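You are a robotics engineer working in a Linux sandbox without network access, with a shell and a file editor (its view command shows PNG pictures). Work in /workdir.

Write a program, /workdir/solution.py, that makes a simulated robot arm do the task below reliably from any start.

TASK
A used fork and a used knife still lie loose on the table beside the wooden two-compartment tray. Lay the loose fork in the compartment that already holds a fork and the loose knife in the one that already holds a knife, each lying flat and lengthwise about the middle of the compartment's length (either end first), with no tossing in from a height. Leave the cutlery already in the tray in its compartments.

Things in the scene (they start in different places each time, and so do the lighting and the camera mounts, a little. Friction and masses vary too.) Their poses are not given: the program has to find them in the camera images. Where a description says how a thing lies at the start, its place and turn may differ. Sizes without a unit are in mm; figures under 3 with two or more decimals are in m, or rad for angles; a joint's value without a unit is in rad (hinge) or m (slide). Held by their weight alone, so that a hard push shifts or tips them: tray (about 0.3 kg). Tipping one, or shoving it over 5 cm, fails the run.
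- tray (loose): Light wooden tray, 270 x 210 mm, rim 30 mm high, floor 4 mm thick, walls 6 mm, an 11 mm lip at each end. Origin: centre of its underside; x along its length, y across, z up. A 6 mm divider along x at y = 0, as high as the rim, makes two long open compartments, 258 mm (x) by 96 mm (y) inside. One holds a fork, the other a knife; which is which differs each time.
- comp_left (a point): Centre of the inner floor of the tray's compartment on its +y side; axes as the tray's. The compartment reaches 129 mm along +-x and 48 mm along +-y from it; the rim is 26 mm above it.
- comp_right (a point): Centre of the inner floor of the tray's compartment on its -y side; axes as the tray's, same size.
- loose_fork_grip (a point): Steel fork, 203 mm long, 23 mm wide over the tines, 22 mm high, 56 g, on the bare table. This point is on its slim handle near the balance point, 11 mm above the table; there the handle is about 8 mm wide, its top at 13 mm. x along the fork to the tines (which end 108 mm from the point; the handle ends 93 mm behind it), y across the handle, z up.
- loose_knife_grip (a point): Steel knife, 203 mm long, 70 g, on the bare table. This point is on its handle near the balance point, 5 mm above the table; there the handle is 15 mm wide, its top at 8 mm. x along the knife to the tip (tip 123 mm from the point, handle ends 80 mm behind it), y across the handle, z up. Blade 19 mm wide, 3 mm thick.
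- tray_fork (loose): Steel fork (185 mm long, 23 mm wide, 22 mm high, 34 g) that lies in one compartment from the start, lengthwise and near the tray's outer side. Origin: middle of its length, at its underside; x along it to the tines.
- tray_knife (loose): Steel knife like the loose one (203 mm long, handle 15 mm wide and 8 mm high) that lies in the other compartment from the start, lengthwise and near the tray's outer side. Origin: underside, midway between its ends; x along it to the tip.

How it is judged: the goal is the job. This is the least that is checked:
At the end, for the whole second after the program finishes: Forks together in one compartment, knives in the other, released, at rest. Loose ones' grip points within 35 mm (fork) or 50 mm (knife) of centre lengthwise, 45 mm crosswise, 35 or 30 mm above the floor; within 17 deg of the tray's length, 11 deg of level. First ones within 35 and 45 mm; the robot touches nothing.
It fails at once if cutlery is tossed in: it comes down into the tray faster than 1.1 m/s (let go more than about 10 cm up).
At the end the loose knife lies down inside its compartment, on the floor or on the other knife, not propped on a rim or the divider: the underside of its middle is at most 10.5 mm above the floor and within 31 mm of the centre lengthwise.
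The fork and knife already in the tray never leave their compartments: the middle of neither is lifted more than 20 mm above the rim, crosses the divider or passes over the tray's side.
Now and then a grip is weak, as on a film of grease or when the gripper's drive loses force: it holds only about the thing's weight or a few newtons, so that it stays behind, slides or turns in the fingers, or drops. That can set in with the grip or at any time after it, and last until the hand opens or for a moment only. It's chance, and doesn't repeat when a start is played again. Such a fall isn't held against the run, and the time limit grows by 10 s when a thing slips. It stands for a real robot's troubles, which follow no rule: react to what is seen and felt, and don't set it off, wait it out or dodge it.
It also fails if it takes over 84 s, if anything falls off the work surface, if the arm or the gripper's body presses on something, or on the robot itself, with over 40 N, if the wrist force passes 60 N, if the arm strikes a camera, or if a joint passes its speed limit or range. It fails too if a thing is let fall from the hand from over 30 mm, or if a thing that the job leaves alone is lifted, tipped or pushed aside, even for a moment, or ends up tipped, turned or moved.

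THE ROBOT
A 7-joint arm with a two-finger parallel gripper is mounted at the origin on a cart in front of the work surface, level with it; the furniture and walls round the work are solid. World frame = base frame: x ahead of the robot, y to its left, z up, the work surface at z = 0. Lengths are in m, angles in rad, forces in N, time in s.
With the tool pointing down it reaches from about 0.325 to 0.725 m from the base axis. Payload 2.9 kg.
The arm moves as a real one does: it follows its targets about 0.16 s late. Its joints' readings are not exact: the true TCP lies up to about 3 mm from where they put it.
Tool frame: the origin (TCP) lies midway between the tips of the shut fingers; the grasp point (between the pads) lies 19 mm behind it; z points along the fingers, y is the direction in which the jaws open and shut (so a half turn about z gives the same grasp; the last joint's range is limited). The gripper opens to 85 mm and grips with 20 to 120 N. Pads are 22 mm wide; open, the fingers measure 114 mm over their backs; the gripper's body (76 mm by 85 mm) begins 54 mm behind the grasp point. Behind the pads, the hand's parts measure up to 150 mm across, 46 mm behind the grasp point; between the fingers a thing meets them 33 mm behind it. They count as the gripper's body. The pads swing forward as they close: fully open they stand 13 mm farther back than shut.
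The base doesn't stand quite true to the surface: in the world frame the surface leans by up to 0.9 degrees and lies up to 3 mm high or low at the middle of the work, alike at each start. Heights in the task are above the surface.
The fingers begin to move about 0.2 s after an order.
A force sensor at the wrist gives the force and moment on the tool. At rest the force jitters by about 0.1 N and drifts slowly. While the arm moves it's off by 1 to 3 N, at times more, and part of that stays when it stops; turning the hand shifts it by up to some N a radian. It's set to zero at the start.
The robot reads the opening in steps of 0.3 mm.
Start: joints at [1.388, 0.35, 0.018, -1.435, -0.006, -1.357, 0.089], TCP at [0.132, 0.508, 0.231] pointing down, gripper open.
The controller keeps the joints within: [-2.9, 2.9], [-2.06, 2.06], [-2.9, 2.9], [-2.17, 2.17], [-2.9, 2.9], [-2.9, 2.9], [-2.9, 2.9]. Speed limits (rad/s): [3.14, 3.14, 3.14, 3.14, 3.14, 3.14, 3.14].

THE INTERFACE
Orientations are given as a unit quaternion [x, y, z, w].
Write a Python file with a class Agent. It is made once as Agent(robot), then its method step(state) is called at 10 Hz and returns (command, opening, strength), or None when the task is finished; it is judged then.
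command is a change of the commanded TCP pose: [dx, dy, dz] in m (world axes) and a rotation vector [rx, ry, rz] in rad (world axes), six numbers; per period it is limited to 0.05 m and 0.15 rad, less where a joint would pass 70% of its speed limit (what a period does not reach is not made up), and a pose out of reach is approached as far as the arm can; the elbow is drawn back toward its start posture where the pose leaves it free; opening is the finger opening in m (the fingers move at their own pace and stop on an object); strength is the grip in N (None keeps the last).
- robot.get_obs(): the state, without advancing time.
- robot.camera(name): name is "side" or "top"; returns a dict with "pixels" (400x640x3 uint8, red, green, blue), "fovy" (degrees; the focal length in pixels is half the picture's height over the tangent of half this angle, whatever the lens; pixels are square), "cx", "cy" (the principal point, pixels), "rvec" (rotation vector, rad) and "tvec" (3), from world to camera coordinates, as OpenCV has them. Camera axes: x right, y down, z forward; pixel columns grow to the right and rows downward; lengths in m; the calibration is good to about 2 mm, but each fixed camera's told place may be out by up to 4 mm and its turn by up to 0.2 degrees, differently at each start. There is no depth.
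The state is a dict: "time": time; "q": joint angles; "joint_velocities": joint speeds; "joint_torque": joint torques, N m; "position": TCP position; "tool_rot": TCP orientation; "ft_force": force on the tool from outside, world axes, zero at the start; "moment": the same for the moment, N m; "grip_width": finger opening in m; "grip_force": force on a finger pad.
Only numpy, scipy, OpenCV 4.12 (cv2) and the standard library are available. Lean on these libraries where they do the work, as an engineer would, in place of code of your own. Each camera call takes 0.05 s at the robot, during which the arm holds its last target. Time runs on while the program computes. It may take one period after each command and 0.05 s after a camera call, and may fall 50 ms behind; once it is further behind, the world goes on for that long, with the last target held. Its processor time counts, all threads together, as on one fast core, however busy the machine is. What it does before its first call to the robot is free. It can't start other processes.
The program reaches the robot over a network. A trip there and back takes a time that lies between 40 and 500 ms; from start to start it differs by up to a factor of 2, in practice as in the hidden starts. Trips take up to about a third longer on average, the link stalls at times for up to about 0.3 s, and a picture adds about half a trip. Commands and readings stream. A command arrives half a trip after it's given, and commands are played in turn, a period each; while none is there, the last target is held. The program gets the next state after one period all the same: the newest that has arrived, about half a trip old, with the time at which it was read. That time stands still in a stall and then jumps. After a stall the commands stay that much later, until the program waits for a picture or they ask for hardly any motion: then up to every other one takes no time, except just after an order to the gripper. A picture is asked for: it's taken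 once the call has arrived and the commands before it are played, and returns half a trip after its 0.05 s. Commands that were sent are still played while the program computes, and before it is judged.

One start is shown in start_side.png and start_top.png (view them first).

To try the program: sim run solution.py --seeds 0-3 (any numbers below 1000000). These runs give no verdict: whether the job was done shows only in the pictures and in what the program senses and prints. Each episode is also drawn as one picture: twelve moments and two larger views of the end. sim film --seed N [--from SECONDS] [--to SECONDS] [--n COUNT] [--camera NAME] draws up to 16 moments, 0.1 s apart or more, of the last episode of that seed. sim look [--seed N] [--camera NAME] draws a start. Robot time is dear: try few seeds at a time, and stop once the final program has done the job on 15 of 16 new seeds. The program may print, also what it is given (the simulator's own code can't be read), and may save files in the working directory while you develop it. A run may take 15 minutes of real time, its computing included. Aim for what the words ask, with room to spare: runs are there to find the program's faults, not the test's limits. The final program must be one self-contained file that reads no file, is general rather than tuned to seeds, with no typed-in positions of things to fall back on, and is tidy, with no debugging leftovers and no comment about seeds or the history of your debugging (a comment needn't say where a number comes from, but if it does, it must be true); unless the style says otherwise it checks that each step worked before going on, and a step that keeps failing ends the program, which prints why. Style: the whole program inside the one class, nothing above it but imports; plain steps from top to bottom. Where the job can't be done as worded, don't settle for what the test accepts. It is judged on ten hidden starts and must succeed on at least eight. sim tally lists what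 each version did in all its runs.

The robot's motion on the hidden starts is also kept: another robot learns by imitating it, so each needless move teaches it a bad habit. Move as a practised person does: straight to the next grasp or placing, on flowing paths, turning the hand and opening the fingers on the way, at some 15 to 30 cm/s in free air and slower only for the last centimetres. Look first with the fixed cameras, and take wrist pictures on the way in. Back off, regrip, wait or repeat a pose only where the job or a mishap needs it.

```bash
cd /workdir; ls -la; sim --help; python3 -V; nproc
```

View /workdir/start_side.png

View /workdir/start_top.png

```text
total 716
drwxr-xr-x  3 agent agent   4096 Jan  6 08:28 .
drwxr-xr-x 23 root  root    4096 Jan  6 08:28 ..
drwxr-xr-x  2 agent agent   4096 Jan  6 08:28 pics
-rw-r--r--  1 agent agent 365826 Jan  1  1970 start_side.png
-rw-r--r--  1 agent agent 351242 Jan  1  1970 start_top.png
usage: sim [-h] {run,look,film,tally} ...

positional arguments:
  {run,look,film,tally}

options:
  -h, --help            show this help message and exit
Python 3.13.15
4
```

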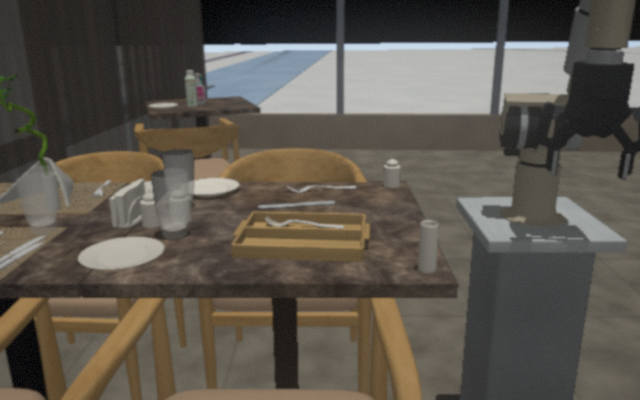

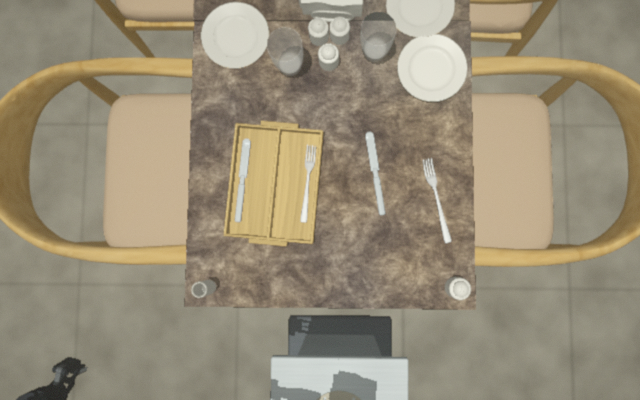

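```bash
cd /workdir; for c in run look film tally; do sim $c --help; done; for s in 0 1 2 3 4 5 6 7; do sim look --seed $s --camera top; done; ls pics
```

```text
usage: sim run [-h] [--seeds SEEDS] [--film] program

positional arguments:
  program

options:
  -h, --help     show this help message and exit
  --seeds SEEDS
  --film
usage: sim look [-h] [--seed SEED] [--camera CAMERA]

options:
  -h, --help       show this help message and exit
  --seed SEED
  --camera CAMERA
usage: sim film [-h] [--seed SEED] [--from START] [--to STOP] [--n N]
                [--camera CAMERA]

options:
  -h, --help       show this help message and exit
  --seed SEED
  --from START
  --to STOP
  --n N
  --camera CAMERA
usage: sim tally [-h] [program]

positional arguments:
  program

options:
  -h, --help  show this help message and exit
picture: /workdir/pics/look_1.png
picture: /workdir/pics/look_2.png
picture: /workdir/pics/look_3.png
picture: /workdir/pics/look_4.png
picture: /workdir/pics/look_5.png
picture: /workdir/pics/look_6.png
picture: /workdir/pics/look_7.png
picture: /workdir/pics/look_8.png
look_1.png
look_2.png
look_3.png
look_4.png
look_5.png
look_6.png
look_7.png
look_8.png
```

```bash
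cd /workdir; python3 -c "
import cv2,numpy as np
ims=[cv2.imread(f'pics/look_{i}.png') for i in range(1,9)]
print(ims[0].shape)
cv2.imwrite('m.png',np.vstack([np.hstack([i[:,120:520] for i in ims[:4]]),np.hstack([i[:,120:520] for i in ims[4:]])]))"
```

View /workdir/m.png

```text
(400, 640, 3)
```

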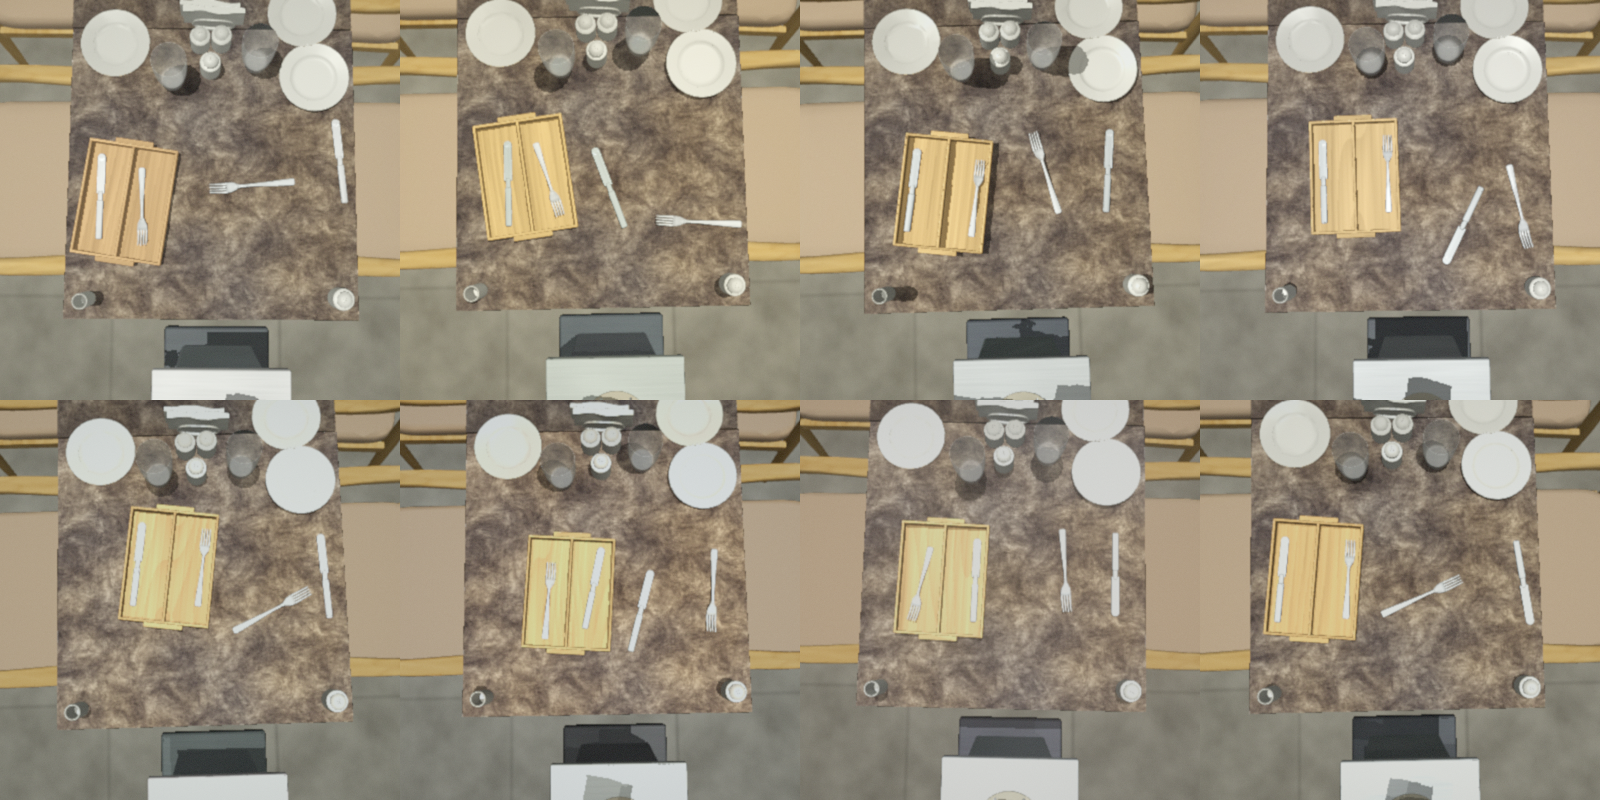

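```bash
cd /workdir; mkdir -p data; cat > grab.py <<'E'
import numpy as np, pickle, hashlib, time
class Agent:
    def __init__(s, robot): s.r=robot
    def step(s, st):
        d={n:s.r.camera(n) for n in ('top','side')}
        d['st']=st
        print(st, s.r.get_obs()['time'])
        for n in ('top','side'): print({k:v for k,v in d[n].items() if k!='pixels'})
        pickle.dump(d,open('/workdir/data/%d.pkl'%(time.time()*1000),'wb'))
        return None
E
time sim run grab.py --seeds 0-9; ls data pics
```

```text
seed 0: ran (1.62 s)
  peaks (forces smoothed over 0.04 s; joint_speed as a share of its limit): {'wrist_N': 0.22, 'joint_speed': 0.0}
  printed:
    {'time': 0.0, 'q': array([ 1.39206750e+00,  3.54654296e-01,  2.23130658e-02, -1.43475508e+00,
           -1.13399821e-03, -1.35815162e+00,  9.08715198e-02]), 'joint_velocities': array([-5.50846495e-04, -2.29541140e-04, -4.18754967e-04,  9.56157663e-04,
            3.97158512e-04,  1.83700536e-03,  4.37175423e-05]), 'joint_torque': array([-1.95626767e-01, -2.31630607e+01, -1.55416003e+00,  1.72620053e+01,
           -1.13506377e+00,  1.20631900e-02,  1.49913994e-02]), 'position': array([0.12607597, 0.5093996 , 0.2282139 ]), 'tool_rot': array([ 7.89244661e-01,  6.14062847e-01, -4.41737907e-03, -4.14651329e-04]), 'ft_force': array([0., 0., 0.]), 'moment': array([-0.00348258, -0.00225266, -0.00523835]), 'grip_force': 0.0, 'grip_width': 0.085536} 0.2667
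    {'fovy': 38.68630064610569, 'cx': 327.56478712436154, 'cy': 190.36724882797253, 'rvec': array([ 2.17238056, -2.16260883,  0.12805795]), 'tvec': array([0.03136482, 0.56357578, 1.29578458])}
    {'fovy': 39.97080813765249, 'cx': 313.9156517630917, 'cy': 197.65954766574401, 'rvec': array([ 0.04780573, -2.51242232,  1.83295808]), 'tvec': array([0.54465718, 0.04545727, 1.32956894])}
seed 1: ran (1.65 s)
  peaks (forces smoothed over 0.04 s; joint_speed as a share of its limit): {'wrist_N': 0.22, 'joint_speed': 0.0}
  printed:
    {'time': 0.0, 'q': array([ 1.39209355e+00,  3.54678172e-01,  2.22767331e-02, -1.43478101e+00,
           -1.12663867e-03, -1.35808271e+00,  9.08200249e-02]), 'joint_velocities': array([-4.24369760e-04,  9.16644826e-05,  1.23137969e-03,  1.70438783e-03,
            5.05726994e-04,  1.18049236e-03,  2.91508520e-04]), 'joint_torque': array([-1.93441969e-01, -2.31468037e+01, -1.54634471e+00,  1.72813574e+01,
           -1.12058227e+00,  1.83070039e-02,  1.47368590e-02]), 'position': array([0.12607911, 0.50940782, 0.22819245]), 'tool_rot': array([ 7.89231895e-01,  6.14079313e-01, -4.40881068e-03, -4.19421781e-04]), 'ft_force': array([0., 0., 0.]), 'moment': array([ 0.00516926, -0.01182702,  0.00349914]), 'grip_force': 0.0, 'grip_width': 0.085536} 0.3083
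    {'fovy': 38.68630064610569, 'cx': 327.56478712436154, 'cy': 190.36724882797253, 'rvec': array([ 2.1624601 , -2.20340901,  0.10775933]), 'tvec': array([0.02399164, 0.53274818, 1.30636158])}
    {'fovy': 39.97080813765249, 'cx': 313.9156517630917, 'cy': 197.65954766574401, 'rvec': array([ 0.03444743, -2.54333283,  1.81422591]), 'tvec': array([0.54074019, 0.03723804, 1.350919  ])}
seed 2: ran (1.65 s)
  peaks (forces smoothed over 0.04 s; joint_speed as a share of its limit): {'wrist_N': 0.22, 'joint_speed': 0.0}
  printed:
    {'time': 0.0, 'q': array([ 1.39212861e+00,  3.54679064e-01,  2.22934891e-02, -1.43475750e+00,
           -1.15498328e-03, -1.35806181e+00,  9.08373874e-02]), 'joint_velocities': array([8.53218291e-04, 4.36751758e-04, 8.15868382e-04, 3.25613568e-04,
           3.98957063e-04, 7.39177064e-04, 2.41522359e-05]), 'joint_torque': array([-1.95920048e-01, -2.31617258e+01, -1.57064203e+00,  1.72618280e+01,
           -1.13061000e+00,  1.31665271e-02, -2.59307962e-03]), 'position': array([0.1260646 , 0.50942984, 0.22820157]), 'tool_rot': array([ 7.89219900e-01,  6.14094892e-01, -4.38541889e-03, -4.26201987e-04]), 'ft_force': array([0., 0., 0.]), 'moment': array([ 0.00130186,  0.00679189, -0.00369912]), 'grip_force': 0.0, 'grip_width': 0.085536} 0.3083
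    {'fovy': 38.68630064610569, 'cx': 327.56478712436154, 'cy': 190.36724882797253, 'rvec': array([ 2.13551107, -2.19838481,  0.11703153]), 'tvec': array([0.03697805, 0.5463231 , 1.32328373])}
    {'fovy': 39.97080813765249, 'cx': 313.9156517630917, 'cy': 197.65954766574401, 'rvec': array([ 0.03736546, -2.52217556,  1.81189165]), 'tvec': array([0.56708808, 0.03852578, 1.333846  ])}
seed 3: ran (1.61 s)
  peaks (forces smoothed over 0.04 s; joint_speed as a share of its limit): {'wrist_N': 0.22, 'joint_speed': 0.0}
  printed:
    {'time': 0.0, 'q': array([ 1.39210335e+00,  3.54674376e-01,  2.22674679e-02, -1.43476047e+00,
           -1.09157463e-03, -1.35809643e+00,  9.08456026e-02]), 'joint_velocities': array([ 4.01748978e-04,  6.07451368e-04,  1.26861861e-04,  5.26991054e-04,
           -2.00730967e-05, -2.27653573e-06, -8.86382373e-05]), 'joint_torque': array([-1.79414990e-01, -2.31547835e+01, -1.56215445e+00,  1.72469812e+01,
           -1.13103265e+00,  2.26024782e-02,  1.81297573e-02]), 'position': array([0.12606845, 0.50941248, 0.22820074]), 'tool_rot': array([ 7.89241695e-01,  6.14066658e-01, -4.41554717e-03, -4.34256546e-04]), 'ft_force': array([0., 0., 0.]), 'moment': array([-0.00344037, -0.00478273, -0.00731362]), 'grip_force': 0.0, 'grip_width': 0.085536} 0.275
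    {'fovy': 38.68630064610569, 'cx': 327.56478712436154, 'cy': 190.36724882797253, 'rvec': array([ 2.16001788, -2.1872838 ,  0.10305754]), 'tvec': array([0.02922754, 0.54490508, 1.32390652])}
    {'fovy': 39.97080813765249, 'cx': 313.9156517630917, 'cy': 197.65954766574401, 'rvec': array([ 0.11475126, -2.54603417,  1.81728319]), 'tvec': array([0.55385102, 0.05640237, 1.32594957])}
seed 4: ran (1.59 s)
  peaks (forces smoothed over 0.04 s; joint_speed as a share of its limit): {'wrist_N': 0.22, 'joint_speed': 0.0}
  printed:
    {'time': 0.0, 'q': array([ 1.39209969e+00,  3.54679269e-01,  2.22861322e-02, -1.43473958e+00,
           -1.12120411e-03, -1.35809821e+00,  9.07890669e-02]), 'joint_velocities': array([ 6.39915453e-05, -2.55418923e-04, -9.95246772e-05,  1.16013983e-03,
            3.11644948e-04,  3.50724087e-04, -9.08807546e-05]), 'joint_torque': array([-1.90085954e-01, -2.31748826e+01, -1.56809527e+00,  1.72648093e+01,
           -1.13842814e+00,  3.45684920e-02, -6.53132758e-03]), 'position': array([0.12607188, 0.50942188, 0.22820682]), 'tool_rot': array([ 7.89218211e-01,  6.14096936e-01, -4.40264830e-03, -4.31095850e-04]), 'ft_force': array([0., 0., 0.]), 'moment': array([ 0.01358445, -0.00975692,  0.01458814]), 'grip_force': 0.0, 'grip_width': 0.085536} 0.2667
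    {'fovy': 38.68630064610569, 'cx': 327.56478712436154, 'cy': 190.36724882797253, 'rvec': array([ 2.13520311, -2.20205783,  0.13633547]), 'tvec': array([0.02875102, 0.56865482, 1.28893319])}
    {'fovy': 39.97080813765249, 'cx': 313.9156517630917, 'cy': 197.65954766574401, 'rvec': array([ 0.11315019, -2.53219012,  1.8355877 ]), 'tvec': array([0.56075159, 0.08102861, 1.33883041])}
seed 5: ran (1.55 s)
  peaks (forces smoothed over 0.04 s; joint_speed as a share of its limit): {'wrist_N': 0.22, 'joint_speed': 0.0}
  printed:
    {'time': 0.0, 'q': array([ 1.39210531e+00,  3.54651644e-01,  2.22793580e-02, -1.43480020e+00,
           -1.11625500e-03, -1.35813095e+00,  9.07811762e-02]), 'joint_velocities': array([-0.00011016, -0.00063802,  0.00056056,  0.00094267,  0.00036117,
           -0.00056687, -0.00059234]), 'joint_torque': array([-1.83305214e-01, -2.31788312e+01, -1.55319551e+00,  1.72394983e+01,
           -1.14136175e+00,  9.12913602e-03,  2.16256214e-02]), 'position': array([0.12606512, 0.50938775, 0.22819865]), 'tool_rot': array([ 7.89216118e-01,  6.14099463e-01, -4.42732318e-03, -4.09342725e-04]), 'ft_force': array([0., 0., 0.]), 'moment': array([-0.00114804,  0.00307295,  0.00492596]), 'grip_force': 0.0, 'grip_width': 0.085536} 0.225
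    {'fovy': 38.68630064610569, 'cx': 327.56478712436154, 'cy': 190.36724882797253, 'rvec': array([ 2.14445999, -2.18341193,  0.13698998]), 'tvec': array([0.02830758, 0.55348575, 1.31823742])}
    {'fovy': 39.97080813765249, 'cx': 313.9156517630917, 'cy': 197.65954766574401, 'rvec': array([ 0.01277177, -2.5366256 ,  1.81571336]), 'tvec': array([0.54712008, 0.02308858, 1.33832485])}
seed 6: ran (1.61 s)
  peaks (forces smoothed over 0.04 s; joint_speed as a share of its limit): {'wrist_N': 0.22, 'joint_speed': 0.0}
  printed:
    {'time': 0.0, 'q': array([ 1.39206515e+00,  3.54647365e-01,  2.22784170e-02, -1.43477164e+00,
           -1.16364137e-03, -1.35806630e+00,  9.08262526e-02]), 'joint_velocities': array([ 3.71077895e-04, -3.23127509e-04,  2.15431386e-05,  1.22411480e-03,
            1.55963539e-04,  2.97882098e-04, -8.97280271e-06]), 'joint_torque': array([-1.76299258e-01, -2.31476462e+01, -1.55346623e+00,  1.72649216e+01,
           -1.14854529e+00,  2.14996312e-02,  3.38656237e-03]), 'position': array([0.12610545, 0.5094119 , 0.22821383]), 'tool_rot': array([ 7.89239719e-01,  6.14069489e-01, -4.37576624e-03, -4.25577648e-04]), 'ft_force': array([0., 0., 0.]), 'moment': array([0.00597639, 0.00217487, 0.00277189]), 'grip_force': 0.0, 'grip_width': 0.085536} 0.275
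    {'fovy': 38.68630064610569, 'cx': 327.56478712436154, 'cy': 190.36724882797253, 'rvec': array([ 2.19337866, -2.14327924,  0.1132317 ]), 'tvec': array([-5.51944417e-04,  5.43087689e-01,  1.32464856e+00])}
    {'fovy': 39.97080813765249, 'cx': 313.9156517630917, 'cy': 197.65954766574401, 'rvec': array([ 0.0678584 , -2.54709456,  1.8007475 ]), 'tvec': array([0.54720058, 0.03748747, 1.33156746])}
seed 7: ran (1.56 s)
  peaks (forces smoothed over 0.04 s; joint_speed as a share of its limit): {'wrist_N': 0.22, 'joint_speed': 0.0}
  printed:
    {'time': 0.0, 'q': array([ 1.39207470e+00,  3.54680158e-01,  2.22728660e-02, -1.43481020e+00,
           -1.12099409e-03, -1.35812251e+00,  9.08248832e-02]), 'joint_velocities': array([ 0.00035321,  0.00020458,  0.00100732,  0.00046047,  0.00029864,
            0.00086235, -0.00041477]), 'joint_torque': array([-1.62269085e-01, -2.31729985e+01, -1.58050408e+00,  1.72799657e+01,
           -1.13962345e+00, -5.41470527e-03,  1.61862520e-02]), 'position': array([0.12608495, 0.50938126, 0.22818041]), 'tool_rot': array([ 7.89240492e-01,  6.14068081e-01, -4.43617858e-03, -3.96747509e-04]), 'ft_force': array([0., 0., 0.]), 'moment': array([-0.00729523,  0.0048855 ,  0.01323514]), 'grip_force': 0.0, 'grip_width': 0.085536} 0.2333
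    {'fovy': 38.68630064610569, 'cx': 327.56478712436154, 'cy': 190.36724882797253, 'rvec': array([ 2.17289972, -2.20569681,  0.1353845 ]), 'tvec': array([0.00644181, 0.54137368, 1.2998812 ])}
    {'fovy': 39.97080813765249, 'cx': 313.9156517630917, 'cy': 197.65954766574401, 'rvec': array([ 0.09770403, -2.5247292 ,  1.84856379]), 'tvec': array([0.54679721, 0.06905563, 1.30679951])}
seed 8: ran (1.63 s)
  peaks (forces smoothed over 0.04 s; joint_speed as a share of its limit): {'wrist_N': 0.22, 'joint_speed': 0.0}
  printed:
    {'time': 0.0, 'q': array([ 1.39209519e+00,  3.54662239e-01,  2.22319802e-02, -1.43474284e+00,
           -1.10314146e-03, -1.35805815e+00,  9.08500161e-02]), 'joint_velocities': array([ 0.0003486 ,  0.00013902,  0.0003135 ,  0.00116536,  0.00022339,
           -0.00010474, -0.00083142]), 'joint_torque': array([-1.62715950e-01, -2.31767047e+01, -1.56521573e+00,  1.72451617e+01,
           -1.12746401e+00,  1.46612387e-02,  8.95937262e-04]), 'position': array([0.1260957 , 0.50942339, 0.22821542]), 'tool_rot': array([ 7.89255183e-01,  6.14049548e-01, -4.38262877e-03, -4.48771875e-04]), 'ft_force': array([0., 0., 0.]), 'moment': array([-0.00149433,  0.00803734, -0.00854791]), 'grip_force': 0.0, 'grip_width': 0.085536} 0.3
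    {'fovy': 38.68630064610569, 'cx': 327.56478712436154, 'cy': 190.36724882797253, 'rvec': array([ 2.13694478, -2.19563253,  0.15196811]), 'tvec': array([0.0269909 , 0.55588131, 1.30652153])}
    {'fovy': 39.97080813765249, 'cx': 313.9156517630917, 'cy': 197.65954766574401, 'rvec': array([ 0.04039162, -2.53080131,  1.81092965]), 'tvec': array([0.56868594, 0.030972  , 1.34508063])}
seed 9: ran (1.57 s)
  peaks (forces smoothed over 0.04 s; joint_speed as a share of its limit): {'wrist_N': 0.22, 'joint_speed': 0.0}
  printed:
    {'time': 0.0, 'q': array([ 1.39212655e+00,  3.54641429e-01,  2.23198751e-02, -1.43471101e+00,
           -1.16234073e-03, -1.35807915e+00,  9.08360388e-02]), 'joint_velocities': array([ 5.53214699e-05,  7.34610266e-05,  4.42862647e-04,  5.46222058e-04,
           -1.82741115e-05,  6.24183720e-04,  4.27923736e-05]), 'joint_torque': array([-2.03295113e-01, -2.31761811e+01, -1.54075605e+00,  1.72657914e+01,
           -1.14249410e+00,  2.45853740e-03, -8.27651950e-03]), 'position': array([0.12605776, 0.50944683, 0.22823817]), 'tool_rot': array([ 7.89212114e-01,  6.14105052e-01, -4.36136618e-03, -4.49457728e-04]), 'ft_force': array([0., 0., 0.]), 'moment': array([ 0.00284132,  0.0083994 , -0.00048877]), 'grip_force': 0.0, 'grip_width': 0.085536} 0.2417
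    {'fovy': 38.68630064610569, 'cx': 327.56478712436154, 'cy': 190.36724882797253, 'rvec': array([ 2.16625846, -2.14369961,  0.12228449]), 'tvec': array([0.03043635, 0.55393137, 1.31263554])}
    {'fovy': 39.97080813765249, 'cx': 313.9156517630917, 'cy': 197.65954766574401, 'rvec': array([ 0.10228155, -2.54683233,  1.81523653]), 'tvec': array([0.56780893, 0.05073719, 1.30997067])}
10 run
data:
1799224214730.pkl
1799224214886.pkl
1799224214933.pkl
1799224215044.pkl
1799224218201.pkl
1799224218296.pkl
1799224218331.pkl
1799224218530.pkl
1799224221661.pkl
1799224221854.pkl

pics:
look_1.png
look_2.png
look_3.png
look_4.png
look_5.png
look_6.png
look_7.png
look_8.png

real	0m10.479s
user	0m0.029s
sys	0m0.004s
```

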